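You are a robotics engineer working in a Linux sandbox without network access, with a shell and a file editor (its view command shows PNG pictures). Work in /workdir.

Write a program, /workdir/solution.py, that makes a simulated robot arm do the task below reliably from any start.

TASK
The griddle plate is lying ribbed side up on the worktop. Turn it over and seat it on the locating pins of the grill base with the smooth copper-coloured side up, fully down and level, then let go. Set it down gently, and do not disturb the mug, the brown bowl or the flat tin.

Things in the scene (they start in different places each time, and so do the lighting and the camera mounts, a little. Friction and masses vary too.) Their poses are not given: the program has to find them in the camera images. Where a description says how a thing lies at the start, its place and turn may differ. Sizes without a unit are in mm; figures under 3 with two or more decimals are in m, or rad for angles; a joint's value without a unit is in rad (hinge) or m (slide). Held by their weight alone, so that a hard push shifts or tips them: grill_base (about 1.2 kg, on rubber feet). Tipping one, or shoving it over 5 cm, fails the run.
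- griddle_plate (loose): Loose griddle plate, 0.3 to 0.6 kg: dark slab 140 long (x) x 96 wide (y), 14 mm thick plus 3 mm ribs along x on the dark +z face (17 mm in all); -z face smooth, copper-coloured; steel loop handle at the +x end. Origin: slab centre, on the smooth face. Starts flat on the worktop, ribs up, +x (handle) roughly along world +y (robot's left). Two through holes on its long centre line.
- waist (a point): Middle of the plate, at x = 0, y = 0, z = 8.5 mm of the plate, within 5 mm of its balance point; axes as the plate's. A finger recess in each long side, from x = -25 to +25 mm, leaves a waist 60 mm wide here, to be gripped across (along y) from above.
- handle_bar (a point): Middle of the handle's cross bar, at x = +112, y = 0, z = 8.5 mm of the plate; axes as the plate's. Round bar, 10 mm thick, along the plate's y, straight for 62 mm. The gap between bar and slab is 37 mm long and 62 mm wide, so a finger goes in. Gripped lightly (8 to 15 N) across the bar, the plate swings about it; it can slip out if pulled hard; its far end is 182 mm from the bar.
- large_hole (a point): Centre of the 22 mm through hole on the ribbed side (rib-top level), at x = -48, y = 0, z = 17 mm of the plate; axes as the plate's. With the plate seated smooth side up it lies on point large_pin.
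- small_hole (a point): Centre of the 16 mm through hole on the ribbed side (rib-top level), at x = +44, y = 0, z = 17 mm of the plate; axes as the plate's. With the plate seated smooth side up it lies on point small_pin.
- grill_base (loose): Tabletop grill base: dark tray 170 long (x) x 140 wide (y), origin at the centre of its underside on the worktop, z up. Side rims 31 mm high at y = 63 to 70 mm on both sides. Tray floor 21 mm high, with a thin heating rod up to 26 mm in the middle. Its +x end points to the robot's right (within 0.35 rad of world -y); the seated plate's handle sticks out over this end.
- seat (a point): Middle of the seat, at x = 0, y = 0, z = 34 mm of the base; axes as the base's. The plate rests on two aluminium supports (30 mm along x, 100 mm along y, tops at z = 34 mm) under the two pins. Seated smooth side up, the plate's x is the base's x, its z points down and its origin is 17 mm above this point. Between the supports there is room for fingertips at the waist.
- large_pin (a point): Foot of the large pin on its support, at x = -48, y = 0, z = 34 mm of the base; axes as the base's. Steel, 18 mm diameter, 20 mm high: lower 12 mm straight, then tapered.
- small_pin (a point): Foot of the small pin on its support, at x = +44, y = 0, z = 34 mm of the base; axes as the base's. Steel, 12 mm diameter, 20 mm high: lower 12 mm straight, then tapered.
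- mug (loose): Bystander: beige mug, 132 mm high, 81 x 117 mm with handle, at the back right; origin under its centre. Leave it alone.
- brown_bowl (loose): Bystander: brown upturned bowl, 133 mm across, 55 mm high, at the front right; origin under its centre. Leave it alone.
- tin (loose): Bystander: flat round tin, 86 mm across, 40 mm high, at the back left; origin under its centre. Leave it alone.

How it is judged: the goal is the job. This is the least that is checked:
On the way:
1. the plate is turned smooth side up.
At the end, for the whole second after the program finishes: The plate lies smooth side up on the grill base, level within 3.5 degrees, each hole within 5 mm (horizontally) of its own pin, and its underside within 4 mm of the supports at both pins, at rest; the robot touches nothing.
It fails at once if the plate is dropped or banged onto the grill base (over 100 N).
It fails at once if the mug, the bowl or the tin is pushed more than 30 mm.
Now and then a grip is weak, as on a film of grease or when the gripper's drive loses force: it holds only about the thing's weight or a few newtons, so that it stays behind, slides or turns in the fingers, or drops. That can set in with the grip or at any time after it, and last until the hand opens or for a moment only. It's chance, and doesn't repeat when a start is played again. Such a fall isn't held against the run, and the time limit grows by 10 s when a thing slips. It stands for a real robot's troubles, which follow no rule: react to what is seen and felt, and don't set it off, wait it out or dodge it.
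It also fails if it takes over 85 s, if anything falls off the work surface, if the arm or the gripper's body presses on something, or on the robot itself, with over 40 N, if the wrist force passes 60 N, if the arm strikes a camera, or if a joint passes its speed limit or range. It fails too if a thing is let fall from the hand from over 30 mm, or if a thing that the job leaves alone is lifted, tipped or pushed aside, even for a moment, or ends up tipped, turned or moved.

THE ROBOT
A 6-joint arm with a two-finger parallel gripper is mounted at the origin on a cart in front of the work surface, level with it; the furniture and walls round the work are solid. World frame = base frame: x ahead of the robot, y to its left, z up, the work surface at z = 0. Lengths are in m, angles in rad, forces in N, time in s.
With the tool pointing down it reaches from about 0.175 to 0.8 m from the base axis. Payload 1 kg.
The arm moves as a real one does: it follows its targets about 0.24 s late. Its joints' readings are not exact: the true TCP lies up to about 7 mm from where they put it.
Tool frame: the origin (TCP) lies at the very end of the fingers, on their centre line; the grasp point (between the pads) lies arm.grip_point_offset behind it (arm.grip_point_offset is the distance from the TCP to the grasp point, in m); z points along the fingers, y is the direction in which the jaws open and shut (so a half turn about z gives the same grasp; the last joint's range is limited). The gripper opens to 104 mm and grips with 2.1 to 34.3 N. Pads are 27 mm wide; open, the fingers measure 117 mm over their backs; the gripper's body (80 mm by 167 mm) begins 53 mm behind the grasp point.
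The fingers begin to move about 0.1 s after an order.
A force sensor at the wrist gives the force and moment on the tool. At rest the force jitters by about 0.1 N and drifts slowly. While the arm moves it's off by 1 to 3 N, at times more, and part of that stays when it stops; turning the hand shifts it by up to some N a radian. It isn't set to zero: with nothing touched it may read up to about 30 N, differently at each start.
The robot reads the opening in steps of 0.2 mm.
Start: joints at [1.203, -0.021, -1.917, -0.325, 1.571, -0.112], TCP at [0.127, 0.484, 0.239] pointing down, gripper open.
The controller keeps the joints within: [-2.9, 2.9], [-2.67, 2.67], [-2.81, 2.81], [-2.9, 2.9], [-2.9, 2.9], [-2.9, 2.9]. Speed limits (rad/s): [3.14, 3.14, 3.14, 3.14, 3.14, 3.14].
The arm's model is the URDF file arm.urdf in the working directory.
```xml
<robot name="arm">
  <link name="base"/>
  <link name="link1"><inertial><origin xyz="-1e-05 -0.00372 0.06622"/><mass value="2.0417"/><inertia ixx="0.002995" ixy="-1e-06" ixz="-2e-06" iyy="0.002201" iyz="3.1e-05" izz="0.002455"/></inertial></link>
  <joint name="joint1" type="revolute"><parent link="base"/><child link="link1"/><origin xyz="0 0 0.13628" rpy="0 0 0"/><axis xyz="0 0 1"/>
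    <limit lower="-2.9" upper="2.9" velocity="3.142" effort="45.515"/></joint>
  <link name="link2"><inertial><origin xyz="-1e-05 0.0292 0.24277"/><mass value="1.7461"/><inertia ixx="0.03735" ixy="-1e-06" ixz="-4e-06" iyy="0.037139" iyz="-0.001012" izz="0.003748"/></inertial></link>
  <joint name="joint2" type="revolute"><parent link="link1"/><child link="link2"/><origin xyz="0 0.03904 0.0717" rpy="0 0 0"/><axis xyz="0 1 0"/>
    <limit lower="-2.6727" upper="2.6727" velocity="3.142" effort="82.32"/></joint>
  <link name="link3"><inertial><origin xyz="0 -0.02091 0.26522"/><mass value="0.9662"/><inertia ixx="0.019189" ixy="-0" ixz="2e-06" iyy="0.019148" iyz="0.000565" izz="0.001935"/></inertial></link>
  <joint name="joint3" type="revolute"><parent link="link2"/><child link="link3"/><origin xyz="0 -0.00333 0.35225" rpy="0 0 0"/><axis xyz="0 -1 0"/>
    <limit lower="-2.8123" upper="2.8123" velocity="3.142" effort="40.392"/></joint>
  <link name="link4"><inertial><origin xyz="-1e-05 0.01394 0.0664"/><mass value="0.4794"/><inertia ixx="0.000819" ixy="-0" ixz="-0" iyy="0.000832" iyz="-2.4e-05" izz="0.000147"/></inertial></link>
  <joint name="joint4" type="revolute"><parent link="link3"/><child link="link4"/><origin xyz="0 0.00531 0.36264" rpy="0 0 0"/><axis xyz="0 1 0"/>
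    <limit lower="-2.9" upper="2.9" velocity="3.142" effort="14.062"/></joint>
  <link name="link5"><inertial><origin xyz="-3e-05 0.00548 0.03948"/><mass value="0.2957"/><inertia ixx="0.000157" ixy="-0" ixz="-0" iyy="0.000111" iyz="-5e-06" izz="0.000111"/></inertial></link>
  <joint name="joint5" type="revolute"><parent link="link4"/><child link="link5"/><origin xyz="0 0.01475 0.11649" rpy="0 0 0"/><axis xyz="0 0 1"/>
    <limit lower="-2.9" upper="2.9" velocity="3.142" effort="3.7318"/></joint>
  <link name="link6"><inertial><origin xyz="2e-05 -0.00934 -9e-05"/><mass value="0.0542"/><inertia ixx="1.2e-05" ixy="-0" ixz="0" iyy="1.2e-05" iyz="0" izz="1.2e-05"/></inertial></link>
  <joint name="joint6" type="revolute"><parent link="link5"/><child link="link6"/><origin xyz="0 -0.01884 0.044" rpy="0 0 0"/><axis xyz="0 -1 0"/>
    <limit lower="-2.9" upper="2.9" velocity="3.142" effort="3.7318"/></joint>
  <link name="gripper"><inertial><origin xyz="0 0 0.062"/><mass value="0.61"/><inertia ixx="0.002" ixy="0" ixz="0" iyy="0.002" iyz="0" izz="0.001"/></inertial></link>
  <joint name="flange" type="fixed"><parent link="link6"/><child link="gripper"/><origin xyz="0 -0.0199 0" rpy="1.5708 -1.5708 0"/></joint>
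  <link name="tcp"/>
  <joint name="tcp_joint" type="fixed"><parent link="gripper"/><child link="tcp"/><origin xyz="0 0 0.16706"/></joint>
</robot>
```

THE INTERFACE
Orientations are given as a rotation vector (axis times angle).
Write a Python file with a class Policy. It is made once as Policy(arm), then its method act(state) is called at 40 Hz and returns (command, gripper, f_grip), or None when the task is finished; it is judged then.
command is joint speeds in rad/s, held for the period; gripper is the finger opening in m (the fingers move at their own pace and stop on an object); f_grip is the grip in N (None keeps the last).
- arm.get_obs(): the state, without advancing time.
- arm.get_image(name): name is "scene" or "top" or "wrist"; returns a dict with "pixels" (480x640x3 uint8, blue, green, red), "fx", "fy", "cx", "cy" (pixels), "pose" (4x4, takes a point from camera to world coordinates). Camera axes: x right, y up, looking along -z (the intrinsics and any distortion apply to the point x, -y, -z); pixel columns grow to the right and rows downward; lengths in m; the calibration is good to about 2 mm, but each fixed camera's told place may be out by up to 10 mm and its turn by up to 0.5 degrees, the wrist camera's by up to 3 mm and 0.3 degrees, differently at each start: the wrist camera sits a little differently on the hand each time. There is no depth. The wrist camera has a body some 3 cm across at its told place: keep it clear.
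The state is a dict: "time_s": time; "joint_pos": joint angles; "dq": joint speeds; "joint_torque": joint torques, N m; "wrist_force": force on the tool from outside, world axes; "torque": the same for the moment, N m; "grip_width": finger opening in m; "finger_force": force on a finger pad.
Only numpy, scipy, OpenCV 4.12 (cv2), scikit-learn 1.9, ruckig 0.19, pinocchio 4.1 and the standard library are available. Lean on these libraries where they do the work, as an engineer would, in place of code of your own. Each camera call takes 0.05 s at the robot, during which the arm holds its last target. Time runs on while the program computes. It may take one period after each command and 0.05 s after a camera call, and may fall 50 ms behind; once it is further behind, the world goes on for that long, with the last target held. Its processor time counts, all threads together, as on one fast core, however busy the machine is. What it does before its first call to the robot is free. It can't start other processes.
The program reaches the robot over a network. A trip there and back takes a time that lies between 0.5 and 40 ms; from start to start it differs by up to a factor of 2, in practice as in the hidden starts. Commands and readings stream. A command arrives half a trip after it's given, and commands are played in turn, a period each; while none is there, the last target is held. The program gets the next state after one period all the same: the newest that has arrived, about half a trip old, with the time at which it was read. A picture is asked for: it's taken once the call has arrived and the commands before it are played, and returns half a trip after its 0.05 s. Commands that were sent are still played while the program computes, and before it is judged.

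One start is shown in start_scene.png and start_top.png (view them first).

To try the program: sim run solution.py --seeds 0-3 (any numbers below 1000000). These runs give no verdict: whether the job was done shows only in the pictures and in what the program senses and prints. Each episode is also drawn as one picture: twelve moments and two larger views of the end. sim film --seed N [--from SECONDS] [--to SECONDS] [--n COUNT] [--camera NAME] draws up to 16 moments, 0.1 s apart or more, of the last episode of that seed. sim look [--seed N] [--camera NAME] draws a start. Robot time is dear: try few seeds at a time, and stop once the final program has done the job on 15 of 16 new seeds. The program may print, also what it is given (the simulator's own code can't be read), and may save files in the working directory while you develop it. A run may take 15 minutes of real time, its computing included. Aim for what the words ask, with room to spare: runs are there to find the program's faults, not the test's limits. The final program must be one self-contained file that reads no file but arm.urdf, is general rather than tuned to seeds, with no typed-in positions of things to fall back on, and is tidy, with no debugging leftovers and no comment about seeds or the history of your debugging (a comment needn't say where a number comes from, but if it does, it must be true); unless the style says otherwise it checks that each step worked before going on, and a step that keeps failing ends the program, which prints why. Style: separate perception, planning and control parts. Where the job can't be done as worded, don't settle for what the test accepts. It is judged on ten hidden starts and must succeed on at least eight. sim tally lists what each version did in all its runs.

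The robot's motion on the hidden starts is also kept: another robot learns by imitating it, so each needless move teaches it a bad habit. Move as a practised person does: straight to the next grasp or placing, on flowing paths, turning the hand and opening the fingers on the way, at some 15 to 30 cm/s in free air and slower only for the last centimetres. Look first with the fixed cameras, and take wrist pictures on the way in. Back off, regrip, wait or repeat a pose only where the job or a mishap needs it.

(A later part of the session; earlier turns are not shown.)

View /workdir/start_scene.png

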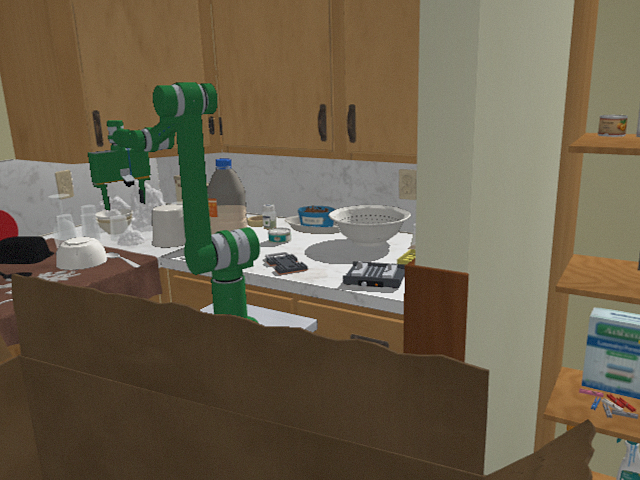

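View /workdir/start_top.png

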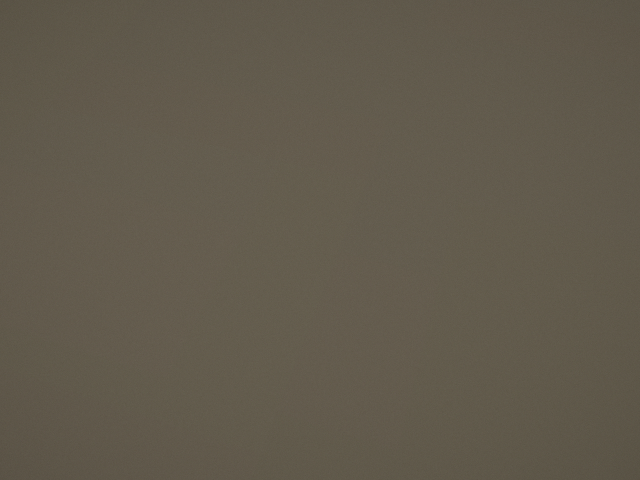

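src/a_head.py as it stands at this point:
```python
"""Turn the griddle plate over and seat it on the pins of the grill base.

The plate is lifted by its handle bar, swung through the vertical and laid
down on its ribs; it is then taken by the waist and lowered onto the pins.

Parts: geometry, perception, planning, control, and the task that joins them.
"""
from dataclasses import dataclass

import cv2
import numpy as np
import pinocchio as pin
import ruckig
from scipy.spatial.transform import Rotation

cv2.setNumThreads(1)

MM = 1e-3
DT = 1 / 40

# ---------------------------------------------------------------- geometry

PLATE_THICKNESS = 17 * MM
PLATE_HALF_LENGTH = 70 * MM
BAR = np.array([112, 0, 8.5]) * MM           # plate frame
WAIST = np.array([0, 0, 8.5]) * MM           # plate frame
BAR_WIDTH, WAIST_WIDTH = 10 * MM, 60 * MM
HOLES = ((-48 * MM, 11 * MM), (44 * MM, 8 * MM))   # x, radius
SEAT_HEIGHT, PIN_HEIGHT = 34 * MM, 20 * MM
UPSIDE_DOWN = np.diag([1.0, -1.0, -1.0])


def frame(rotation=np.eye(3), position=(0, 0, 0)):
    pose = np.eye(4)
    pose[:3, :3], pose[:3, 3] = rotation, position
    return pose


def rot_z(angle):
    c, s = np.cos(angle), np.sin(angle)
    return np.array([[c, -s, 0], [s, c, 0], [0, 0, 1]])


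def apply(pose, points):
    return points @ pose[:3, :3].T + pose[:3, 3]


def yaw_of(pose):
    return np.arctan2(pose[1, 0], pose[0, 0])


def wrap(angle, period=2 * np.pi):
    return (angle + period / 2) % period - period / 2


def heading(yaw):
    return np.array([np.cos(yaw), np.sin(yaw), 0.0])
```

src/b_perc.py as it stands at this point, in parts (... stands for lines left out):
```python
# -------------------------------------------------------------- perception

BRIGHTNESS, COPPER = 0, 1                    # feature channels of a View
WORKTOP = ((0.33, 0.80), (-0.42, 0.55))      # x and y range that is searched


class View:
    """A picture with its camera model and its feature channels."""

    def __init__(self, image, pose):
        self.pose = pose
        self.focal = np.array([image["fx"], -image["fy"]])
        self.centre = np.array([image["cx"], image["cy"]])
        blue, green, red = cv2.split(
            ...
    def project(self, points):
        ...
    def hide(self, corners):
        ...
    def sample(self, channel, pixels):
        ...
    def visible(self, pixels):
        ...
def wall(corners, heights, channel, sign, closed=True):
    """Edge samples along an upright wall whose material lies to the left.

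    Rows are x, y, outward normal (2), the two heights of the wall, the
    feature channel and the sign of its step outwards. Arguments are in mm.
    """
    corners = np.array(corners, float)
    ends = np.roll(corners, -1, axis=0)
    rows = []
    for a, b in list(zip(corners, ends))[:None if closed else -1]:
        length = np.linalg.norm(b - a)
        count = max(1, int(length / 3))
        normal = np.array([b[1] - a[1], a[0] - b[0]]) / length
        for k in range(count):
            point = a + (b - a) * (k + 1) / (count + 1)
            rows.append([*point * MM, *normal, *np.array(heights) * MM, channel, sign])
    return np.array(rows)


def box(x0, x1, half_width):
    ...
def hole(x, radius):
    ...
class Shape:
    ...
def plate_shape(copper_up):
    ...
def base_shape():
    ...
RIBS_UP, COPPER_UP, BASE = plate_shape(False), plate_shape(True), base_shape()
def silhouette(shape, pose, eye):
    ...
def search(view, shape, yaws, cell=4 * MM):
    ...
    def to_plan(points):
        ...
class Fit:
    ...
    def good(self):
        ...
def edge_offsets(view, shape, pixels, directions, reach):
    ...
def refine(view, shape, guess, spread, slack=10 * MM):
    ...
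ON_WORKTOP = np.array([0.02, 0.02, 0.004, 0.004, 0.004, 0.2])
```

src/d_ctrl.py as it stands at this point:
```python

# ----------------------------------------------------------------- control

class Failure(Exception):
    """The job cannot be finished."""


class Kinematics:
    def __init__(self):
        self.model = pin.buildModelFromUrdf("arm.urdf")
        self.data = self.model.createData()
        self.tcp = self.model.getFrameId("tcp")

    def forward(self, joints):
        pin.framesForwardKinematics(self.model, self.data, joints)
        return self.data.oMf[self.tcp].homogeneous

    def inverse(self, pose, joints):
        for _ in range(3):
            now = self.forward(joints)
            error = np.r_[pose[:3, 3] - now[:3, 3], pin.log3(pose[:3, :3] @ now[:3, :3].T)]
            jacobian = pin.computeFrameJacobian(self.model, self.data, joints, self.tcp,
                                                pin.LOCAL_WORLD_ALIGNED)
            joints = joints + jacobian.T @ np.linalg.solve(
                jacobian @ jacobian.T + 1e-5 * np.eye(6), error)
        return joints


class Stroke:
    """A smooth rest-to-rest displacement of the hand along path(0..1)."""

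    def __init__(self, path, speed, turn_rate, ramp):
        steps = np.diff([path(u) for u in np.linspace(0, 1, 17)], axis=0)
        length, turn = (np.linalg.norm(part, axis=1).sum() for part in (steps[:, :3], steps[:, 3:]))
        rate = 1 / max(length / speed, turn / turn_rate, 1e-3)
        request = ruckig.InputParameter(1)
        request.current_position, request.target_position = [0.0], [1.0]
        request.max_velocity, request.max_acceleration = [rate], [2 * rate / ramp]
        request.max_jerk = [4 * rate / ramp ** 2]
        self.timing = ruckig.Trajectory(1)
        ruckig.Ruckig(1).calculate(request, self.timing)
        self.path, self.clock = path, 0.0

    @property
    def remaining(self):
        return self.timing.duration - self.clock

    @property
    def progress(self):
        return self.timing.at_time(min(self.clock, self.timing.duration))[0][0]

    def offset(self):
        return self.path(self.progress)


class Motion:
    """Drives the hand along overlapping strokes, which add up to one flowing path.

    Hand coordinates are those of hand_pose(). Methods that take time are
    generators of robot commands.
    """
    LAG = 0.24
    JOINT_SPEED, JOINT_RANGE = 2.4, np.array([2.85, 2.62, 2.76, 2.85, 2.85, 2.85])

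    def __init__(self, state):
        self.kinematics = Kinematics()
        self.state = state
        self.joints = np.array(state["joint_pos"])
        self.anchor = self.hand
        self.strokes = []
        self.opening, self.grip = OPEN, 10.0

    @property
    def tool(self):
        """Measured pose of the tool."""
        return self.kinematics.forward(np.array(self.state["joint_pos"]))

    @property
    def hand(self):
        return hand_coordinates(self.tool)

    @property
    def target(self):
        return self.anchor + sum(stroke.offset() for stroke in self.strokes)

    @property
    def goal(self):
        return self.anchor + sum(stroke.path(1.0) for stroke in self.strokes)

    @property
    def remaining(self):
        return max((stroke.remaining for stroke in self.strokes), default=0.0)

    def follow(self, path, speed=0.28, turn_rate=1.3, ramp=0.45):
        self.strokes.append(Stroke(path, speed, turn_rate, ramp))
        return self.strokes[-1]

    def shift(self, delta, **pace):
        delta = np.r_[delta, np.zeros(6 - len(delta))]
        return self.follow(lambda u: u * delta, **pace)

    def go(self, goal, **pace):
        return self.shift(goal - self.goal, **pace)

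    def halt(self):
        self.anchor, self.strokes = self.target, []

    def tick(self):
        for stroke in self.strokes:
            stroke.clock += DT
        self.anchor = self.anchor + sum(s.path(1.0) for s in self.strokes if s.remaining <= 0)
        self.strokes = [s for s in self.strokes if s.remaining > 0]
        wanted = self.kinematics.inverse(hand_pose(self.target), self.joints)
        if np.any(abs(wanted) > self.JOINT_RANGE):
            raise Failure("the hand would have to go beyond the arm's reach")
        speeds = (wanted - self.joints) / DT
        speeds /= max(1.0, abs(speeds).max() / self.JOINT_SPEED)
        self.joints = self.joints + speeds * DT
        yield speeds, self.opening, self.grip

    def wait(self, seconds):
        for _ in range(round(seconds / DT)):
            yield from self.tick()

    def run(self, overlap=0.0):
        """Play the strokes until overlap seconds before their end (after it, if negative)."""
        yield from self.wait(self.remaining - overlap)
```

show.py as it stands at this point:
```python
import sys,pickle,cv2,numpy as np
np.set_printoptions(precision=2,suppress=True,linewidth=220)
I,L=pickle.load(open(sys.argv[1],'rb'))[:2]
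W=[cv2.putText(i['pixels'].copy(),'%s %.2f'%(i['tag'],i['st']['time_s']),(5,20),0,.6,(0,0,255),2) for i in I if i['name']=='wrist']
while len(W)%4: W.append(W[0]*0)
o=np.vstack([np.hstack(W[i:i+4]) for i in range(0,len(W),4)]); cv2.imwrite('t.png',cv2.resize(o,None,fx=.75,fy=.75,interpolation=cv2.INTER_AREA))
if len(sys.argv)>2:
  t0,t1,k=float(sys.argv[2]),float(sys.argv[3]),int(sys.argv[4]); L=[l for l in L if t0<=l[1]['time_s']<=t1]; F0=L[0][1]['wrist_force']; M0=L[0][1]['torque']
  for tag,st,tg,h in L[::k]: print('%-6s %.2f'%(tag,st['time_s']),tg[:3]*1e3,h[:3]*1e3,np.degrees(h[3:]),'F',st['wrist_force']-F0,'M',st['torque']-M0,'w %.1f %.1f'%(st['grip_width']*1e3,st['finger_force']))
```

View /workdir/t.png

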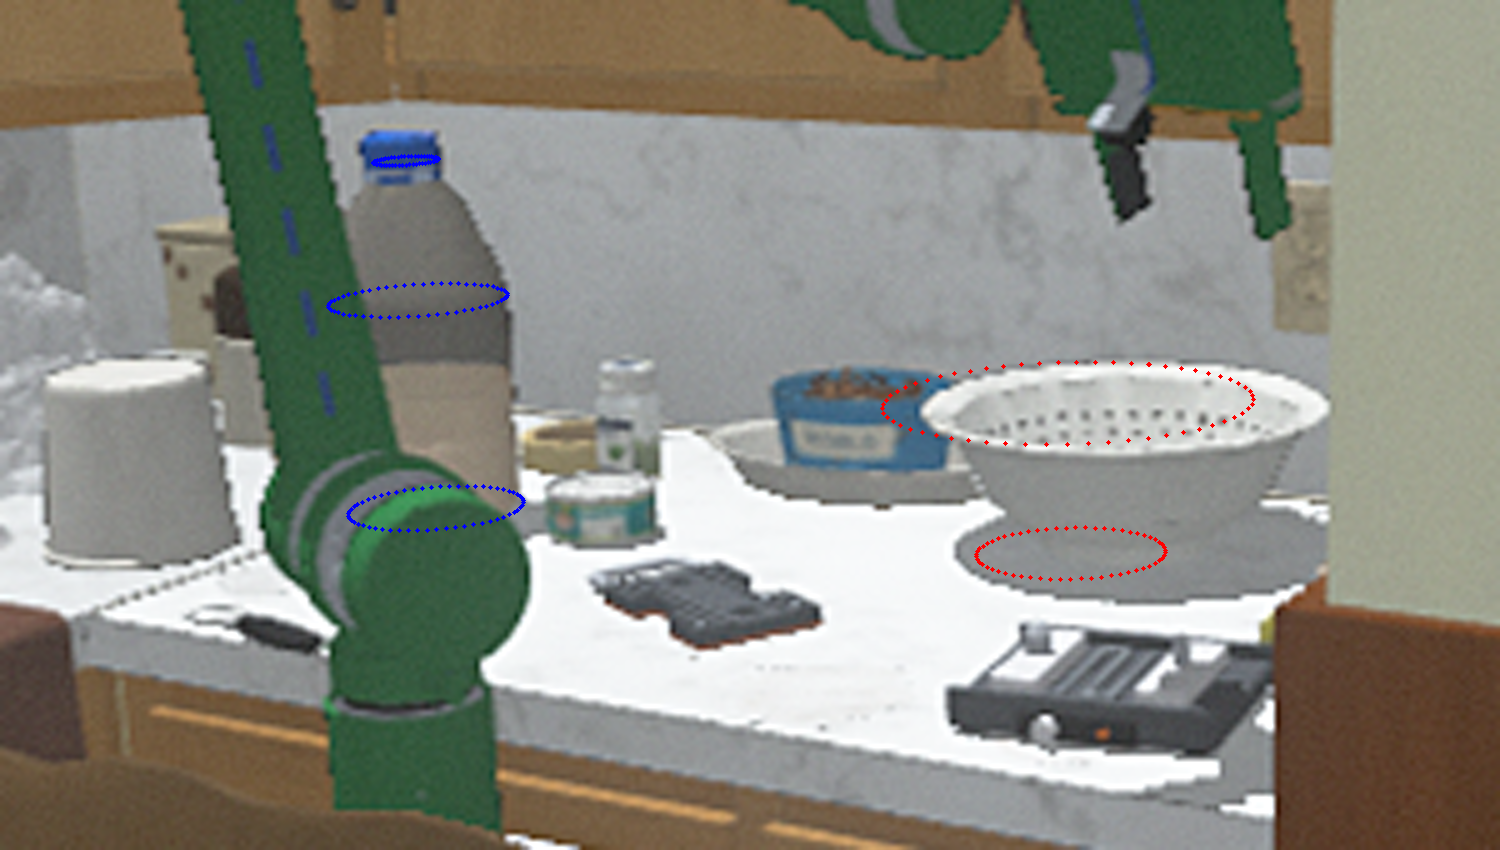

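```bash
cd /workdir; python3 -c "
import pickle,numpy as np
from scipy.optimize import least_squares
for f in ('s1','s2'):
  I,L=pickle.load(open('d/%s.pkl'%f,'rb'))
  t=np.array([l[0]['time_s'] for l in L]);y=np.array([l[0]['joint_pos'][0] for l in L]);u=np.array([l[1][0] for l in L])
  def sim(p):
    T=np.arange(0,t[-1],.001);U=np.interp(T-p[0],np.c_[t,t+.0249].ravel(),np.c_[np.r_[u[0],u[:-1]],u].ravel())
    from scipy.signal import lfilter
    x=U-u[0]
    for k in p[1:]: a=1-np.exp(-.001/k); x=lfilter([a],[1,a-1],x)
    return np.interp(t,T,x)+u[0]-y
  r=least_squares(sim,[.08,.1,.06]);print(r.x,r.x.sum(),np.abs(r.fun).max())
"
```

```text
[0.07350895 0.11371023 0.04878659] 0.23600577624080235 0.003445983154476695
[0.07357723 0.11376885 0.04866329] 0.2360093613810919 0.003449880902567759
```

```bash
cd /workdir; cat > src/a_head.py <<'E'
"""Turn the griddle plate over and seat it on the pins of the grill base.

The plate is raised by its handle bar, walked over its far end and laid down
on its ribs. It is then taken by the waist and lowered onto the pins.

Parts: geometry, perception, planning, control, and the task that joins them.
"""
from collections import deque
from dataclasses import dataclass

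import cv2
import numpy as np
import pinocchio as pin
import ruckig
from scipy.interpolate import PchipInterpolator
from scipy.spatial.transform import Rotation

cv2.setNumThreads(1)

# ---------------------------------------------------------------- geometry
# The pose of a lying thing has its origin under the thing's middle, z up and
# x along the thing's own x, whichever side of it is uppermost.

MM = 1e-3
PLATE_THICKNESS, PLATE_END = 17 * MM, 70 * MM
BAR = np.array([112, 0, 8.5]) * MM
BAR_WIDTH, WAIST_WIDTH = 10 * MM, 60 * MM
HOLES = ((-48, 11), (44, 8))                 # x and radius, mm
BASE_HALF_SIZE = np.array([85, 70]) * MM
SEAT_HEIGHT, PIN_HEIGHT = 34 * MM, 20 * MM
UPSIDE_DOWN = np.diag([1.0, -1.0, -1.0])


def frame(rotation=np.eye(3), position=(0, 0, 0)):
    pose = np.eye(4)
    pose[:3, :3], pose[:3, 3] = rotation, position
    return pose


def rot_z(angle):
    return pin.exp3(np.array([0.0, 0.0, angle]))


def raised(pose, height):
    return frame(position=(0, 0, height)) @ pose


def apply(pose, points):
    return points @ pose[:3, :3].T + pose[:3, 3]


def yaw_of(pose):
    return np.arctan2(pose[1, 0], pose[0, 0])


def tilt_of(pose):
    return np.arccos(np.clip(pose[2, 2], -1, 1))


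def wrap(angle):
    return (angle + np.pi) % (2 * np.pi) - np.pi


def block(xs, ys, zs):
    """Corners of a box given by its ranges in mm."""
    return np.array([(x, y, z) for x in xs for y in ys for z in zs]) * MM

E
cat > src/b_perc.py <<'E'

# -------------------------------------------------------------- perception

BRIGHTNESS, COPPER = 0, 1                             # feature channels of a View
WORKTOP = np.array([[0.33, -0.42], [0.80, 0.55]])     # corners of the area that is searched

# How far a pose may lie from its guess: x, y, z and the turns about them.
ON_WORKTOP = np.array([0.02, 0.02, 0.004, 0.004, 0.004, 0.2])
ANY_WAY = np.array([0.02, 0.02, 0.03, 0.3, 0.3, 0.2])
IN_HAND = np.array([0.005, 0.005, 0.005, 0.03, 0.03, 0.03])
SEEN_BEFORE = np.array([0.008, 0.008, 0.0015, 0.002, 0.002, 0.02])


class View:
    """A picture with its camera model and its feature channels."""

    def __init__(self, image):
        self.pose = np.array(image["pose"])
        self.eye = self.pose[:3, 3]
        self.focal = np.array([image["fx"], -image["fy"]])
        self.centre = np.array([image["cx"], image["cy"]])
        blue, green, red = cv2.split(
            cv2.GaussianBlur(image["pixels"].astype(np.float32), (3, 3), 0.6) + 6)
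        self.channels = [cv2.log(blue + green + red), np.clip(cv2.log(red / blue), 0.1, 0.7)]
        robot = (green > 1.25 * red) & (green > 1.15 * blue)
        self.hidden = cv2.dilate(robot.astype(np.uint8), np.ones((5, 5), np.uint8))

    def project(self, points):
        local = (points - self.eye) @ self.pose[:3, :3]
        return self.centre + self.focal * local[..., :2] / np.maximum(-local[..., 2:], 1e-3)

    def hide(self, pose, blocks):
        """Ignore whatever lies behind these blocks."""
        for corners in blocks:
            hull = cv2.convexHull(self.project(apply(pose, corners)).astype(np.int32))
            cv2.fillConvexPoly(self.hidden, hull, 1)

    def sample(self, channel, pixels):
        return cv2.remap(self.channels[channel], pixels.astype(np.float32), None,
                         cv2.INTER_LINEAR, borderMode=cv2.BORDER_REPLICATE)

    def visible(self, pixels):
        return cv2.remap(self.hidden, pixels.astype(np.float32), None, cv2.INTER_NEAREST,
                         borderMode=cv2.BORDER_CONSTANT, borderValue=1) == 0


def wall(corners, heights, channel, sign, closed=True):
    """Edge samples along an upright wall whose material lies to the left.

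    A row holds x, y, the outward normal, the wall's lower and upper height, the
    feature channel and the sign of its step outwards. Arguments are in mm.
    """
    corners = np.array(corners, float)
    sides = list(zip(corners, np.roll(corners, -1, axis=0)))
    rows = []
    for a, b in sides if closed else sides[:-1]:
        length = np.linalg.norm(b - a)
        count = max(1, int(length / 3))
        normal = np.array([b[1] - a[1], a[0] - b[0]]) / length
        for k in range(count):
            point = a + (b - a) * (k + 1) / (count + 1)
            rows.append([*point * MM, *normal, *np.array(heights) * MM, channel, sign])
    return np.array(rows)


@dataclass
class Shape:
    """The outline of a thing, as edge samples."""
    edges: np.ndarray
    height: float          # level of most of the outline

    def silhouette(self, pose, eye):
        """World points and normals of the outline as it is seen from eye."""
        places, normals, lower, upper = np.hsplit(self.edges[:, :6], [2, 4, 5])
        local_eye = (eye - pose[:3, 3]) @ pose[:3, :3]
        facing = np.sum(normals * (local_eye[:2] - places), axis=1, keepdims=True) > 0
        return apply(pose, np.c_[places, np.where(facing, lower, upper)]), normals @ pose[:3, :2].T


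def plate_shape(copper_up):
    side = [(-70, -48), (-25, -48), (-25, -30), (25, -30), (25, -48), (70, -48)]
    turn = np.linspace(0, -2 * np.pi, 24, endpoint=False)
    outlines = [side + [(-x, -y) for x, y in side]]
    outlines += [np.c_[x + radius * np.cos(turn), radius * np.sin(turn)] for x, radius in HOLES]
    look = ((14, 17), COPPER, -1) if copper_up else ((0, 14), BRIGHTNESS, 1)
    outer = [(74, -41), (110, -41), (117, -34), (117, 34), (110, 41), (74, 41)]
    inner = [(74, 31), (107, 31), (107, -31), (74, -31)]
    walls = [wall(outline, *look) for outline in outlines]
    walls += [wall(line, (8, 9), BRIGHTNESS, 1, closed=False) for line in (outer, inner)]
    return Shape(np.vstack(walls), (16 if copper_up else 10) * MM)


def base_shape():
    support = np.array([(-14.7, -49.7), (14.7, -49.7), (14.7, 49.7), (-14.7, 49.7)])
    walls = [wall(support + (x, 0), (31, 33.5), BRIGHTNESS, -1) for x, _ in HOLES]
    # The middle of one rim is left out: the control panel sticks out there.
    rims = [[(83, 70), (-83, 70)], [(-83, -70), (-38, -70)], [(38, -70), (83, -70)]]
    ends = [[(85, -60), (85, 60)], [(-85, 60), (-85, -60)]]
    walls += [wall(line, (3, 28.5), BRIGHTNESS, 1, closed=False) for line in rims]
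    walls += [wall(line, (4, 17), BRIGHTNESS, 1, closed=False) for line in ends]
    return Shape(np.vstack(walls), 28 * MM)


RIBS_UP, COPPER_UP, BASE = plate_shape(False), plate_shape(True), base_shape()
PLATE_BLOCKS = [block(xs, ys, (0, 17)) for xs, ys in (
    ((-71, -24), (-49, 49)), ((-25, 25), (-31, 31)), ((24, 71), (-49, 49)),
    ((70, 118), (-42, -30)), ((70, 118), (30, 42)), ((106, 118), (-42, 42)))]


def pad_blocks(opening):
    half = opening / MM / 2
    return [block((-16, 16), (side * (half - 3), side * (half + 8)), (-45, 2)) for side in (1, -1)]


class PlanView:
    """Edge directions in a picture, seen from straight above, for a coarse search."""
    CELL, HALF = 4 * MM, 34

    def __init__(self, view, shape, area, lift=0.0):
        self.shape, self.eye, self.lift = shape, view.eye, lift
        self.level = shape.height + lift
        self.channel = int(shape.edges[0, 6])
        margin = self.HALF * self.CELL
        xs, ys = (np.arange(low - margin, high + margin, self.CELL) for low, high in area.T)
        self.xs, self.ys = xs[self.HALF:], ys[self.HALF:]
        grid = np.dstack([*np.meshgrid(xs, ys), np.full((len(ys), len(xs)), self.level)])
        pixels = view.project(grid)
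        seen = cv2.erode(view.visible(pixels).astype(np.uint8), np.ones((3, 3), np.uint8))
        plan = cv2.GaussianBlur(view.sample(self.channel, pixels), (3, 3), 0.8)
        slope = np.dstack([cv2.Sobel(plan, cv2.CV_32F, 1, 0), cv2.Sobel(plan, cv2.CV_32F, 0, 1)])
        self.slope = slope * (seen / np.hypot(np.linalg.norm(slope, axis=2), 0.64))[..., None]
        self.middle = grid[seen > 0, :2].mean(axis=0) if seen.any() else area.mean(axis=0)

    def match(self, yaw):
        """Score and pose of the best place for the shape turned by yaw."""
        used = self.shape.edges[:, 6] == self.channel
        eye = self.eye
        points, normals = self.shape.silhouette(frame(rot_z(yaw), (*self.middle, self.lift)), eye)
        flat = eye + (points - eye) * (self.level - eye[2]) / (points[:, 2:] - eye[2])
        cells = np.rint((flat[used, :2] - self.middle) / self.CELL).astype(int) + self.HALF
        columns, rows = np.clip(cells, 0, 2 * self.HALF).T
        template = np.zeros((2 * self.HALF + 1, 2 * self.HALF + 1, 2), np.float32)
        np.add.at(template, (rows, columns), normals[used, :2] * self.shape.edges[used, 7:])
        _, score, _, (i, j) = cv2.minMaxLoc(cv2.matchTemplate(self.slope, template, cv2.TM_CCORR))
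        return score / used.sum(), frame(rot_z(yaw), (self.xs[i], self.ys[j], self.lift))


@dataclass
class Fit:
    shape: Shape
    pose: np.ndarray
    matched: float         # share of the visible outline that lies on an edge
    seen: float            # share of the outline that is in view

    @property
    def good(self):
        return self.matched > 0.55 and self.seen > 0.35


def measure_edges(view, shape, pose, slack):
    """Look along the outline's normals for the nearest clear edge, up to slack away.

    Returns the offsets in pixels, their derivatives by the pose, which samples
    found an edge, which are in view, and the reach of the search in pixels.
    """
    points, normals = shape.silhouette(pose, view.eye)
    pixels = view.project(points)
    along = view.project(points + 1e-4 * np.cross(pose[:3, 2], normals)) - pixels
    directions = along[:, ::-1] * [-1, 1] / (np.linalg.norm(along, axis=1)[:, None] + 1e-12)
    reach = max(3, round(slack * view.focal[0] / np.linalg.norm(pose[:3, 3] - view.eye)))
    steps = np.arange(-reach - 2, reach + 3)
    lines = pixels[:, None] + steps[:, None] * directions[:, None]
    clear = view.visible(lines)
    profile = np.where(shape.edges[:, 6:7] == COPPER,
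                       view.sample(COPPER, lines), view.sample(BRIGHTNESS, lines))
    slope = (profile[:, 2:] - profile[:, :-2]) * shape.edges[:, 7:]
    before, here, after = slope[:, :-2], slope[:, 1:-1], slope[:, 2:]
    peak = (here >= before) & (here > after) & (here > 0.1) & clear[:, :-4] & clear[:, 4:]
    merit = peak * np.minimum(here, 0.3) / (1 + (steps[2:-2] / (0.6 * reach)) ** 2)
    best = np.arange(len(pixels)), merit.argmax(axis=1)
    bend = np.minimum(before[best] - 2 * here[best] + after[best], -1e-6)
    offsets = steps[2:-2][best[1]] + np.clip(0.5 * (before[best] - after[best]) / bend, -1, 1)
    visible = clear[:, reach:reach + 5].all(axis=1)
    shift = np.stack([np.sum((view.project(points + 1e-4 * axis) - pixels) * directions, axis=1)
                      for axis in np.eye(3)], axis=1) / 1e-4
    jacobian = np.c_[shift, np.cross(points - pose[:3, 3], shift)]
    return offsets, jacobian, peak[best] & visible, visible, np.full(len(pixels), reach)


def refine(views, shape, guess, spread, slack=10 * MM):
    """Fit the outline to the edges in the pictures, searching less far with each pass."""
    pose, moved = guess.copy(), np.zeros(6)
    prior = np.diag(1 / np.square(spread))
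    for distance in np.geomspace(slack, 1.5 * MM, 8):
        offsets, jacobian, found, visible, reach = map(
            np.concatenate, zip(*(measure_edges(view, shape, pose, distance) for view in views)))
        step = np.zeros(6)
        for scale in (0.5 * reach, 0.3 * reach, 0.2 * reach):
            residual = offsets - jacobian @ step
            weighted = jacobian.T * found / (2 * scale * (1 + (residual / scale) ** 2)) ** 2
            step = np.linalg.solve(weighted @ jacobian + prior, weighted @ offsets - prior @ moved)
        pose = frame(pin.exp3(step[3:]) @ pose[:3, :3], pose[:3, 3] + step[:3])
        moved += step
    on_edge = found & (abs(offsets - jacobian @ step) < 0.45 * reach)
    return Fit(shape, pose, on_edge.sum() / max(visible.sum(), 1), visible.sum() / len(shape.edges))


def locate(view, shape, yaws, near=None, fallen=False):
    """Search for a shape. Yields between pieces of work; returns a good Fit or None."""
    area = WORKTOP if near is None else near[:2, 3] + [[-0.06], [0.06]]
    candidates = []
    for lift in (0.0, 0.02, 0.045) if fallen else (0.0,):
        plan = PlanView(view, shape, area, lift)
        matches = []
        for count, yaw in enumerate(yaws):
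            if count % (3 if near is None else 10) == 0:
                yield
            matches.append(plan.match(yaw))
        candidates += sorted(matches, key=lambda match: -match[0])[:4 if fallen else 1]
    fits = []
    for _, guess in candidates:
        yield
        fit = refine([view], shape, guess, ANY_WAY if fallen else ON_WORKTOP)
        fits.append(refine([view], shape, fit.pose, ANY_WAY) if fallen else fit)
    return max((fit for fit in fits if fit.good), key=lambda fit: fit.matched, default=None)

E
cat > src/c_plan.py <<'E'

# ---------------------------------------------------------------- planning
# The hand's place is given as x, y, z, yaw, pitch, roll. With no turn the
# fingers point down, the jaws open along y and the camera is on the +x side.

EYE_HEIGHT = 0.40


def hand_pose(hand):
    return frame(Rotation.from_euler("ZYX", hand[3:]).as_matrix() @ UPSIDE_DOWN, hand[:3])


def hand_coordinates(tool):
    return np.r_[tool[:3, 3], Rotation.from_matrix(tool[:3, :3] @ UPSIDE_DOWN).as_euler("ZYX")]


def up(height):
    return np.array([0, 0, height, 0, 0, 0])


def viewpoint(mount, eye, aim, yaw):
    """Hand place that puts the wrist camera at eye and points it at aim."""
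    level = rot_z(yaw) @ UPSIDE_DOWN
    swing = Rotation.align_vectors(aim - eye, level @ -mount[:3, 2])[0]
    rotation = swing.as_matrix() @ level
    return hand_coordinates(frame(rotation, eye - rotation @ mount[:3, 3]))


def survey_stations():
    """Points to look at, from left to right, that cover the worktop."""
    (x0, y0), (x1, y1) = WORKTOP
    return [np.array([(x0 + x1) / 2, y, 0]) for y in np.linspace(y1 - 0.22, y0 + 0.22, 3)]


def bar_grasp(plate):
    """Fingertips astride the handle bar, level with the surface under it."""
    yaw = wrap(yaw_of(plate) - np.pi / 2)
    if abs(yaw) > np.pi / 2:
        yaw = wrap(yaw + np.pi)
    return np.r_[apply(plate, BAR) - [0, 0, BAR[2]], yaw, 0, 0]


def waist_grip(plate, base):
    """Tool pose in the plate's frame for the waist grip, the camera leading if it can."""
    towards_base = (base[:3, 3] - plate[:3, 3]) @ base[:3, 0]
    side = 0.0 if towards_base > 0 else np.pi
    if abs(wrap(yaw_of(plate) + side - np.arctan2(plate[1, 3], plate[0, 3]))) > 2.6:
        side += np.pi
    return frame(rot_z(side) @ UPSIDE_DOWN, (0, 0, 3 * MM))


def gap_to_base(plate, base):
    corners = block(np.linspace(-70, 117, 8), np.linspace(-48, 48, 4), [0])
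    local = apply(np.linalg.inv(base) @ plate, corners)
    return np.linalg.norm(np.maximum(abs(local[:, :2]) - BASE_HALF_SIZE, 0), axis=1).min()


class TurnOver:
    """The hand's path that walks the plate over its far end, which stays on the worktop.

    While the plate turns between the pads, the round bar rolls along them by its
    radius per radian, the way it is loaded: out of the hand while it hangs. So
    the hand rolls along with the rising plate, and rolls back while it bears on
    the standing plate, which takes the bar in deep enough for the way down.
    """
    ANGLES = np.radians([0, 30, 62, 88, 112, 145, 180])
    ROLL = PchipInterpolator(ANGLES, np.radians([0, 24, 40, 18, -8, -6, 0]))
    DEPTH = PchipInterpolator(ANGLES, np.array([8, 7.5, 6.5, 11, 12, 7.5, 7]) * MM)
    SLIDE_ENDS = np.radians(68)
    RADIUS = np.hypot(BAR[0] + PLATE_END, BAR[2])
    LEAN = np.arctan2(BAR[2], BAR[0] + PLATE_END)

    def __init__(self, plate, base):
        self.level_plate = frame(rot_z(yaw_of(plate)), apply(plate, np.array([-PLATE_END, 0, 0])))
        self.along = self.level_plate[:3, 0]
        self.sense = np.sign(rot_z(bar_grasp(plate)[3])[:, 1] @ self.along)
        self.first_angle = max(0.0, np.arcsin(plate[2, 0]))
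        self.slide = self.choose_slide(base)
        self.landing = self.landing_after(self.slide)

    def landing_after(self, slide):
        return self.level_plate @ frame(rot_z(np.pi), (slide - PLATE_THICKNESS - PLATE_END, 0, 0))

    def choose_slide(self, base):
        """How far the far end slides while the plate rises, which sets where it lands.

        The place where the plate lay is known to be free. It lands further on only
        in the open strip towards the base, or to keep clear of the base.
        """
        in_place = 0.195
        base_ahead = (base[:3, 3] - self.level_plate[:3, 3]) @ self.along < 0

        def cost(slide):
            landing = self.landing_after(slide)
            crowding = max(0.0, 0.04 - gap_to_base(landing, base))
            in_strip = base_ahead and 0.40 < apply(landing, BAR)[0] < 0.60
            return 20 * crowding + (slide - in_place if in_strip else abs(slide - in_place))

        return min(np.arange(0.0 if self.first_angle > 0.05 else 0.11, 0.28, 0.005), key=cost)

    def place(self, angle):
        if angle < np.pi / 2:
            pivot, bearing = 0.0, angle + self.LEAN
        else:
            pivot, bearing = -PLATE_THICKNESS, angle - self.LEAN
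        share = np.clip((angle - self.first_angle) / (self.SLIDE_ENDS - self.first_angle), 0, 1)
        pivot += self.slide * share ** 2 * (3 - 2 * share)
        roll = self.ROLL(angle) - self.ROLL(self.first_angle) * (1 - share)
        depth = self.DEPTH(angle)
        ahead = pivot + self.RADIUS * np.cos(bearing) + depth * np.sin(roll)
        height = self.RADIUS * np.sin(bearing) - depth * np.cos(roll)
        return np.r_[ahead * self.along[:2], height, 0, 0, self.sense * roll]

    def path(self, progress):
        first = self.first_angle
        return self.place(first + progress * (np.pi - first)) - self.place(first)

E
python3 - <<'E'
s=open('/workdir/src/d_ctrl.py').read()
s=s.replace('''class Failure(Exception):
    """The job cannot be finished."""
''','''DT = 1 / 40


class Mishap(Exception):
    """A step went wrong; the job may go on after a fresh look."""


class Failure(Exception):
    """The job cannot be finished."""
''')
s=s[:s.index('class Motion:')]+'''class LagModel:
    """Where the hand would be if the arm followed its targets late but exactly."""
    DELAY_TICKS, GAINS = 3, DT / (DT + np.array([0.11, 0.05]))

    def __init__(self, hand):
        self.queue = deque([hand] * self.DELAY_TICKS, maxlen=self.DELAY_TICKS)
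        self.stage = self.hand = hand

    def advance(self, target):
        self.queue.append(target)
        self.stage = self.stage + self.GAINS[0] * (self.queue[0] - self.stage)
        self.hand = self.hand + self.GAINS[1] * (self.stage - self.hand)


class Motion:
    """Drives the hand along overlapping strokes, which add up to one flowing path.

    Methods that take time are generators of robot commands.
    """
    JOINT_SPEED, JOINT_RANGE = 2.4, np.array([2.85, 2.62, 2.76, 2.85, 2.85, 2.85])
    FORCE_LIMIT = 35.0

    def __init__(self, state):
        self.kinematics = Kinematics()
        self.state = state
        self.joints = np.array(state["joint_pos"])
        self.free_force = self.force
        self.anchor = self.hand
        self.lag = LagModel(self.anchor)
        self.strokes = []
        self.opening, self.grip = state["grip_width"], 10.0
        self.held_width = None
        self.guarded = True

    def update(self, state):
        for _ in range(round((state["time_s"] - self.state["time_s"]) / DT)):
            self.lag.advance(self.target)
        self.state = state

    @property
    def force(self):
        return np.array(self.state["wrist_force"])

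    @property
    def fingers_touch(self):
        return self.state["finger_force"] > 0.3

    @property
    def tool(self):
        return self.kinematics.forward(np.array(self.state["joint_pos"]))

    @property
    def hand(self):
        return hand_coordinates(self.tool)

    @property
    def droop(self):
        """How far the hand is off its targets, lag aside."""
        return self.hand - self.lag.hand

    @property
    def target(self):
        return self.anchor + sum(stroke.offset() for stroke in self.strokes)

    @property
    def goal(self):
        return self.anchor + sum(stroke.path(1.0) for stroke in self.strokes)

    @property
    def remaining(self):
        return max((stroke.remaining for stroke in self.strokes), default=0.0)

    def follow(self, path, speed=0.28, turn_rate=1.6, ramp=0.45):
        self.strokes.append(Stroke(path, speed, turn_rate, ramp))

    def shift(self, delta, **pace):
        self.follow(lambda u: u * delta, **pace)

    def go(self, goal, **pace):
        self.shift(goal - self.goal, **pace)

    def halt(self):
        self.anchor, self.strokes = self.target, []

    def stop_at_contact(self, relief):
        """Take back the part of the descent that the arm has not yet carried out."""
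        self.halt()
        self.shift(up(self.lag.hand[2] + relief - self.anchor[2]), speed=0.1, ramp=0.05)

    def tick(self):
        if self.held_width and self.state["grip_width"] < 0.5 * self.held_width:
            raise Mishap("the plate slipped out of the hand")
        if self.guarded and np.linalg.norm(self.force - self.free_force) > self.FORCE_LIMIT:
            raise Mishap("the hand ran into something")
        for stroke in self.strokes:
            stroke.clock += DT
        self.anchor = self.anchor + sum(s.path(1.0) for s in self.strokes if s.remaining <= 0)
        self.strokes = [s for s in self.strokes if s.remaining > 0]
        wanted = self.kinematics.inverse(hand_pose(self.target), self.joints)
        if np.any(abs(wanted) > self.JOINT_RANGE):
            raise Failure("the hand would have to go beyond the arm's reach")
        speeds = (wanted - self.joints) / DT
        speeds /= max(1.0, abs(speeds).max() / self.JOINT_SPEED)
        self.joints = self.joints + speeds * DT
        yield speeds, self.opening, self.grip

    def wait(self, seconds, until=lambda: False):
        """Let time pass; returns whether the condition cut it short."""
        for _ in range(round(seconds / DT)):
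            if until():
                return True
            yield from self.tick()
        return False

    def run(self, overlap=0.0, until=lambda: False):
        """Play the strokes until overlap seconds before their end (after it, if negative)."""
        return (yield from self.wait(self.remaining - overlap, until))

    def during(self, work):
        """Keep moving while a generator does its pieces of work; returns its result."""
        while True:
            try:
                next(work)
            except StopIteration as done:
                return done.value
            yield from self.tick()

    def close_on(self, width, force):
        self.opening, self.grip = 0.0, force
        yield from self.wait(0.2)
        yield from self.wait(0.6, until=lambda: self.state["grip_width"] < width + 1.5 * MM)
        yield from self.wait(0.1)
        if abs(self.state["grip_width"] - width) > 3 * MM:
            raise Mishap("the fingers did not close on the plate as expected")
        self.held_width = width

    def release(self, opening):
        self.held_width, self.opening = None, opening
        yield from self.wait(0.2)

'''
open('/workdir/src/d_ctrl.py','w').write(s)
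E
cat > src/e_task.py <<'E'

# -------------------------------------------------------------------- task

class Task:
    ATTEMPTS = 6
    BAR_OPENING, BAR_FORCE = 36 * MM, 12.0
    WAIST_OPENING, WAIST_FORCE = 84 * MM, 30.0
    START_YAWS = np.pi / 2 + np.linspace(-0.72, 0.72, 13)
    BASE_YAWS = -np.pi / 2 + np.linspace(-0.42, 0.42, 8)
    ALL_YAWS = np.linspace(-np.pi, np.pi, 42, endpoint=False)
    CLEAR_HEIGHT = SEAT_HEIGHT + PIN_HEIGHT + 25 * MM

    def __init__(self, arm, motion):
        self.arm, self.motion = arm, motion
        self.plate = self.base = None      # Fits
        self.mount = None                  # wrist camera in the tool frame
        self.height_error = 0.0            # heights as felt less heights as seen

    def run(self):
        try:
            yield from self.find_things()
            for _ in range(self.ATTEMPTS):
                try:
                    if self.plate.shape is RIBS_UP:
                        yield from self.turn_over()
                    yield from self.seat()
                    print("The plate is seated.")
                    return
                except Mishap as mishap:
                    print(f"At {self.motion.state['time_s']:.1f} s {mishap}.")
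                    yield from self.recover()
                    if self.is_seated(self.plate):
                        print("The plate is seated.")
                        return
            raise Failure(f"the plate is not seated after {self.ATTEMPTS} attempts")
        except (Failure, Mishap) as reason:
            print(f"Giving up: {reason}.")

    # Looking

    def picture(self):
        view = View(self.arm.get_image("wrist"))
        view.hide(self.tool_in(view), pad_blocks(self.motion.state["grip_width"]))
        return view

    def tool_in(self, view):
        return view.pose @ np.linalg.inv(self.mount)

    def find(self, view, shape, yaws, **options):
        return (yield from self.motion.during(locate(view, shape, yaws, **options)))

    def find_again(self, view, fit):
        yaws = yaw_of(fit.pose) + np.linspace(-0.2, 0.2, 5)
        fallen = tilt_of(fit.pose) > 0.02 or fit.pose[2, 3] > 0.015
        if fallen:
            again = refine([view], fit.shape, fit.pose, ANY_WAY)
            return again if again.good else None
        return (yield from self.find(view, fit.shape, yaws, near=fit.pose))

    def find_things(self):
        """Place both things roughly with the scene camera; see the base on the way in."""
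        motion = self.motion
        scene = View(self.arm.get_image("scene"))
        self.mount = np.linalg.inv(motion.tool) @ self.arm.get_image("wrist")["pose"]
        self.plate = finish(locate(scene, RIBS_UP, self.START_YAWS))
        rough_base = finish(locate(scene, BASE, self.BASE_YAWS))
        if self.plate and rough_base and gap_to_base(self.plate.pose, rough_base.pose) == 0:
            self.plate = rough_base = None

        aims = [(aim, aim[1] + 0.08) for aim in survey_stations()]
        if rough_base:
            aim = rough_base.pose[:3, 3]
            handle_y = bar_grasp(self.plate.pose)[1] if self.plate else aims[0][1]
            eye_y = max(handle_y, aim[1] + 0.08)
            aims.insert(0, (aim + [0, 0.25 * (eye_y - aim[1]), 0], eye_y))
        for count, (aim, eye_y) in enumerate(aims):
            eye = np.array([min(aim[0] - 0.06, 0.48), eye_y, EYE_HEIGHT])
            motion.go(viewpoint(self.mount, eye, aim, 0.0))
            if self.plate and count == 0:
                yield from motion.run(0.4)
                motion.go(self.above_handle())
                yield from motion.wait(0.4)
            else:
                yield from motion.run(0.1)
            view = self.picture()
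            if rough_base and count == 0:
                self.base = yield from self.find_again(view, rough_base)
            self.base = self.base or (yield from self.find(view, BASE, self.BASE_YAWS))
            self.plate = self.plate or (yield from self.find(view, RIBS_UP, self.START_YAWS))
            if self.base and self.plate:
                return
        raise Failure(f"the {'plate' if self.base else 'grill base'} is nowhere to be seen")

    def recover(self):
        """Let go, back off upwards and find out how the things lie now."""
        motion = self.motion
        motion.halt()
        motion.guarded = False
        motion.stop_at_contact(0.0) if motion.lag.hand[2] > motion.target[2] else None
        yield from motion.release(max(motion.opening, motion.state["grip_width"] + 20 * MM))
        motion.shift(up(max(0.0, 0.2 - motion.goal[2])))
        yield from motion.run(0.45)
        motion.guarded = True
        motion.opening = 0.1
        hand = motion.goal
        place = np.clip(self.likely_place(), *WORKTOP)
        for aim in [np.r_[place, 0], *survey_stations()]:
            yaw = hand[3]
            eye = aim + [0, 0, EYE_HEIGHT] + rot_z(yaw) @ [0.07, 0, 0] * abs(np.sin(yaw))
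            motion.go(viewpoint(self.mount, eye, aim, yaw))
            yield from motion.run(-0.15)
            view = self.picture()
            for shape in (COPPER_UP, RIBS_UP):
                fit = yield from self.find(view, shape, self.ALL_YAWS, fallen=True)
                if fit and fit.seen > 0.6:
                    self.plate = fit
                    if gap_to_base(fit.pose, self.base.pose) > 0:
                        self.plate = refine([view], shape, frame(
                            rot_z(yaw_of(fit.pose)), (*fit.pose[:2, 3], 0)), ON_WORKTOP)
                    view.hide(fit.pose, PLATE_BLOCKS)
                    base = refine([view], BASE, self.base.pose, SEEN_BEFORE, slack=15 * MM)
                    self.base = base if base.good else self.base
                    return
        raise Failure("the plate is nowhere to be seen")

    def likely_place(self):
        return self.last_place

    def is_seated(self, plate):
        error = np.linalg.inv(raised(self.base.pose, SEAT_HEIGHT)) @ plate.pose
        return (plate.shape is COPPER_UP and plate.good and tilt_of(error) < np.radians(3)
                and abs(error[2, 3]) < 6 * MM and np.hypot(*error[:2, 3]) < 10 * MM
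                and abs(yaw_of(error)) < 0.1)

    # Turning the plate over

    def above_handle(self):
        """A place from which the camera looks along the plate."""
        grasp = bar_grasp(self.plate.pose)
        sense = np.sign(rot_z(grasp[3])[:, 1] @ self.plate.pose[:3, 0])
        return grasp + [0, 0, 0.16, 0, 0, -0.22 * sense]

    def take_bar(self):
        motion = self.motion
        self.last_place = self.plate.pose[:2, 3]
        motion.go(self.above_handle())
        yield from motion.run(0.3)
        motion.go(bar_grasp(self.plate.pose) + up(5 * MM), speed=0.16)
        yield from motion.wait(0.3)
        view = self.picture()
        motion.opening = self.BAR_OPENING
        fit = yield from self.find_again(view, self.plate)
        if not fit:
            raise Mishap("the plate was not where it had been seen")
        self.plate = fit
        grasp = bar_grasp(fit.pose)
        motion.go(grasp + up(5 * MM), ramp=0.35)

        # The bar lies so low that the fingertips have to feel for the worktop.
        touched = yield from motion.run(0.15, until=lambda: motion.fingers_touch)
        if not touched:
            motion.shift(up(-14 * MM), speed=0.018, ramp=0.15)
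            touched = yield from motion.run(-0.2, until=lambda: motion.fingers_touch)
        if touched:
            motion.stop_at_contact(1 * MM)
            if motion.hand[2] - grasp[2] > 7 * MM:
                raise Mishap("the fingers landed on something beside the handle bar")
            if tilt_of(fit.pose) < 0.02:
                self.height_error = motion.hand[2] - grasp[2]
        yield from motion.close_on(BAR_WIDTH, self.BAR_FORCE)

    def turn_over(self):
        motion = self.motion
        yield from self.take_bar()
        plan = TurnOver(self.plate.pose, self.base.pose)
        self.last_place = plan.landing[:2, 3]
        motion.follow(plan.path, speed=0.18, ramp=0.55)
        yield from motion.run(-0.15)
        yield from motion.release(self.BAR_OPENING)
        self.plate = Fit(COPPER_UP, plan.landing, 1.0, 1.0)
        motion.shift(up(self.CLEAR_HEIGHT + 10 * MM), ramp=0.35)
        yield from motion.wait(0.25)

    # Seating the plate

    def take_waist(self):
        """Grip the plate across its waist; returns its pose in the tool frame."""
        motion = self.motion
        grip = waist_grip(self.plate.pose, self.base.pose)
        motion.go(hand_coordinates(self.plate.pose @ raised(grip, self.CLEAR_HEIGHT + 7 * MM)))
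        yield from motion.wait(0.15)
        motion.opening = self.WAIST_OPENING
        yield from motion.run(0.05)
        fit = yield from self.find_again(self.picture(), self.plate)
        if not fit:
            raise Mishap("the plate was not lying copper side up where it should")
        self.plate = fit
        self.last_place = fit.pose[:2, 3]
        grasp = hand_coordinates(fit.pose @ grip) + up(self.height_error)
        above = hand_coordinates(fit.pose @ raised(grip, self.CLEAR_HEIGHT + 7 * MM))
        motion.go(above, ramp=0.3)
        motion.go(grasp - up(1.5 * MM), speed=0.15)
        if (yield from motion.run(-0.1, until=lambda: motion.fingers_touch)):
            motion.stop_at_contact(1 * MM)
            if motion.hand[2] - grasp[2] > 7 * MM:
                raise Mishap("the fingers landed on something beside the waist")
        yield from motion.close_on(WAIST_WIDTH, self.WAIST_FORCE)
        return np.linalg.inv(raised(motion.tool, -self.height_error)) @ fit.pose

    def line_up(self, views, held, height):
        """From one more picture, aim the plate at the given height over its seat."""
        motion = self.motion
        view = self.picture()
        tool = self.tool_in(view)
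        plate = refine([view], COPPER_UP, tool @ held, IN_HAND)
        if not plate.good:
            yield from motion.tick()
            plate = refine([view], COPPER_UP, tool @ held, ANY_WAY, slack=20 * MM)
        if not plate.good:
            raise Mishap("the plate moved in the fingers")
        held = np.linalg.inv(tool) @ plate.pose
        view.hide(plate.pose, PLATE_BLOCKS)
        views.append(view)
        yield from motion.tick()
        base = refine(views, BASE, self.base.pose, SEEN_BEFORE)
        if base.matched > 0.5 and base.seen > 0.1:
            self.base = base
        motion.go(self.over_seat(held, height) - motion.droop * [1, 1, 0, 1, 0, 0], ramp=0.3)
        return held

    def over_seat(self, held, height):
        return hand_coordinates(raised(self.base.pose, SEAT_HEIGHT + height) @ np.linalg.inv(held))

    def lower_onto_pins(self, held):
        """Lower until the plate bears on something; returns its height over the seat."""
        motion = self.motion
        free_force, seat_level = motion.force, self.over_seat(held, 0.0)[2]
        motion.shift(up(seat_level - 7 * MM - motion.goal[2]), speed=0.028, ramp=0.25)
        for _ in range(round((motion.remaining + 0.2) / DT)):
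            push, height = motion.force - free_force, motion.hand[2] - seat_level
            if push[2] > (7.0 if height < 6 * MM else 14.0):
                break
            sideways = push[:2] - np.clip(push[:2], -3.0, 3.0)
            motion.anchor = motion.anchor + np.r_[0.8 * MM * DT * sideways, 0, 0, 0, 0]
            yield from motion.tick()
        motion.stop_at_contact(0.0)
        return motion.hand[2] - seat_level

    def seat(self):
        motion = self.motion
        held = yield from self.take_waist()
        carry, hover = self.CLEAR_HEIGHT - SEAT_HEIGHT, PIN_HEIGHT + 9 * MM
        on_base = gap_to_base(self.plate.pose, self.base.pose) < 20 * MM
        motion.shift(up(max(self.over_seat(held, carry)[2] - motion.goal[2], 30 * MM)))
        yield from motion.run(0.15 if on_base else 0.4)
        motion.go(self.over_seat(held, carry), speed=0.25)
        yield from motion.run(0.2)

        views = []
        held = yield from self.line_up(views, held, hover)
        for _ in range(3):
            yield from motion.run(-0.1)
            held = yield from self.line_up(views, held, hover)
            if (yield from self.lower_onto_pins(held)) < 6 * MM:
                break
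            print("The holes missed the pins.")
            motion.go(self.over_seat(held, hover), speed=0.1)
            views = []
        else:
            raise Mishap("the plate would not go down on the pins")

        yield from motion.release(self.WAIST_OPENING - 6 * MM)
        motion.shift(up(0.09))
        yield from motion.run(-0.1)
        seat = raised(self.base.pose, SEAT_HEIGHT)
        if not self.is_seated(refine([self.picture()], COPPER_UP, seat, ANY_WAY)):
            raise Mishap("the plate did not stay down on its seat")


def finish(work):
    """Run a generator to its end and return its result."""
    while True:
        try:
            next(work)
        except StopIteration as done:
            return done.value


class Policy:
    def __init__(self, arm):
        self.arm = arm
        self.motion = self.commands = None

    def act(self, state):
        if self.motion is None:
            self.motion = Motion(state)
            self.commands = Task(self.arm, self.motion).run()
        self.motion.update(state)
        return next(self.commands, None)
E
cat > devtail.py <<'E'

import pickle,os,sys,time
_P=Policy; _refine=refine; _FITS=[]; _S={}
def _tag():
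    g=_S['p'].commands; n=[]
    while g is not None and hasattr(g,'gi_code'): n.append(g.gi_code.co_name); g=g.gi_yieldfrom
    n=[x for x in n if x not in('run','wait','tick','during','find')]; return n[-1] if n else ''
def refine(views,shape,guess,spread,slack=10*MM):
    f=_refine(views,shape,guess,spread,slack); nm='base' if shape is BASE else 'ribs' if shape is RIBS_UP else 'copper'
    _FITS.append((len(_S['p'].ims)-1,nm,f.pose,guess,f.matched,f.seen,views[-1].pose)); return f
class _Arm:
    def __init__(s,a,p): s.a=a; s.p=p
    def get_image(s,n):
        im=s.a.get_image(n); d=dict(im); d.update(st=s.p.motion.state,name=n,tag=s.p.log[-1][0] if s.p.log else ''); s.p.ims.append(d); return im
class Policy(_P):
    def __init__(s,arm): _P.__init__(s,_Arm(arm,s)); s.ims=[]; s.log=[]; _S['p']=s
    def act(s,st):
        try: r=_P.act(s,st)
        except Exception:
            import traceback; print(traceback.format_exc()); r=None
        s.log.append((_tag(),st,s.motion.target,s.motion.hand,s.motion.lag.hand))
        if r is None:
            f='d/r%d_%d.pkl'%(len(os.listdir('d')),int(abs(s.log[0][1]['wrist_force'][0])*100)); print(f,'end %.1f'%st['time_s']); pickle.dump((s.ims,s.log,_FITS),open(f,'wb'))
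        return r
E
cat > build.sh <<'E'
cd /workdir; cat src/*.py > solution.py; cat solution.py devtail.py > dev.py
E
cat > show.py <<'E'
import sys,pickle
from solution import *
np.set_printoptions(precision=1,suppress=True,linewidth=220,floatmode='fixed')
SH=dict(base=BASE,ribs=RIBS_UP,copper=COPPER_UP)
def desc(T): return '%7.1f %7.1f %5.1f yaw %7.2f tilt %5.2f %5.2f'%(*T[:3,3]*1e3,np.degrees(yaw_of(T)),*np.degrees(T[:2,2]))
if __name__=='__main__':
  W=[]
  for fn in [a for a in sys.argv[1:] if a.endswith('pkl')]:
    I,L,F=pickle.load(open(fn,'rb')); print(fn)
    for k,im in enumerate(I):
      o=im['pixels'].copy(); v=View(im); fs=[f for f in F if np.allclose(f[6],v.pose)]
      if len(fs)>6: fs=sorted(fs,key=lambda f:-f[4])[:2]+fs[-2:]
      for _,nm,T,G,m,se,_ in fs:
        print(' %2d %5.2f %-6s %-12s %-6s'%(k,im['st']['time_s'],im['name'],im['tag'],nm),desc(T),'m %.2f s %.2f'%(m,se),'moved',(T[:3,3]-G[:3,3])*1e3)
        for p in v.project(SH[nm].silhouette(T,v.eye)[0]): cv2.circle(o,tuple((np.clip(p,-999,999)*16).astype(int).tolist()),16,(0,255,0) if m>.55 else (0,0,255),-1,cv2.LINE_AA,4)
      if k!=1: W.append(cv2.putText(o,'%s %.2f'%(im['tag'],im['st']['time_s']),(5,20),0,.6,(0,0,255),2))
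    while len(W)%4: W.append(W[0]*0)
  o=np.vstack([np.hstack(W[i:i+4]) for i in range(0,len(W),4)]); cv2.imwrite('t.png',cv2.resize(o,None,fx=.75,fy=.75,interpolation=cv2.INTER_AREA))
  a=[a for a in sys.argv[1:] if not a.endswith('pkl')]
  if a:
    t0,t1,k=float(a[0]),float(a[1]),int(a[2]); L=[l for l in L if t0<=l[1]['time_s']<=t1]; F0=L[0][1]['wrist_force']
    for i in range(0,len(L),k):
      tag,st,tg,h,lg=L[i]; j=max(i-2,0); sp=np.linalg.norm(h[:3]-L[j][3][:3])/max(st['time_s']-L[j][1]['time_s'],1e-3)
      print('%-10s %.2f'%(tag[:10],st['time_s']),h[:3]*1e3,np.degrees(h[3:]),'v %3.0f'%(sp*1e3),'dr',(h-lg)[:3]*1e3,'F',st['wrist_force']-F0,'w %.1f %.1f'%(st['grip_width']*1e3,st['finger_force']))
E
sh build.sh; sim run dev.py --seeds 0-1
```

```text
seed 0: ran (18.51 s)
  peaks (forces smoothed over 0.04 s; joint_speed as a share of its limit): {'wrist_N': 19.87, 'joint_speed': 0.57}
  printed:
    The plate is seated.
    d/r5_637.pkl end 17.2
seed 1: ran (31.43 s)
  peaks (forces smoothed over 0.04 s; joint_speed as a share of its limit): {'wrist_N': 22.15, 'joint_speed': 0.49}
  printed:
    At 14.9 s the plate moved in the fingers.
    At 27.3 s the plate moved in the fingers.
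    The plate is seated.
    d/r6_186.pkl end 30.1
seed 0 drawn, picture: /workdir/pics/film_7_0.png
seed 1 drawn, picture: /workdir/pics/film_7_1.png
2 run
```

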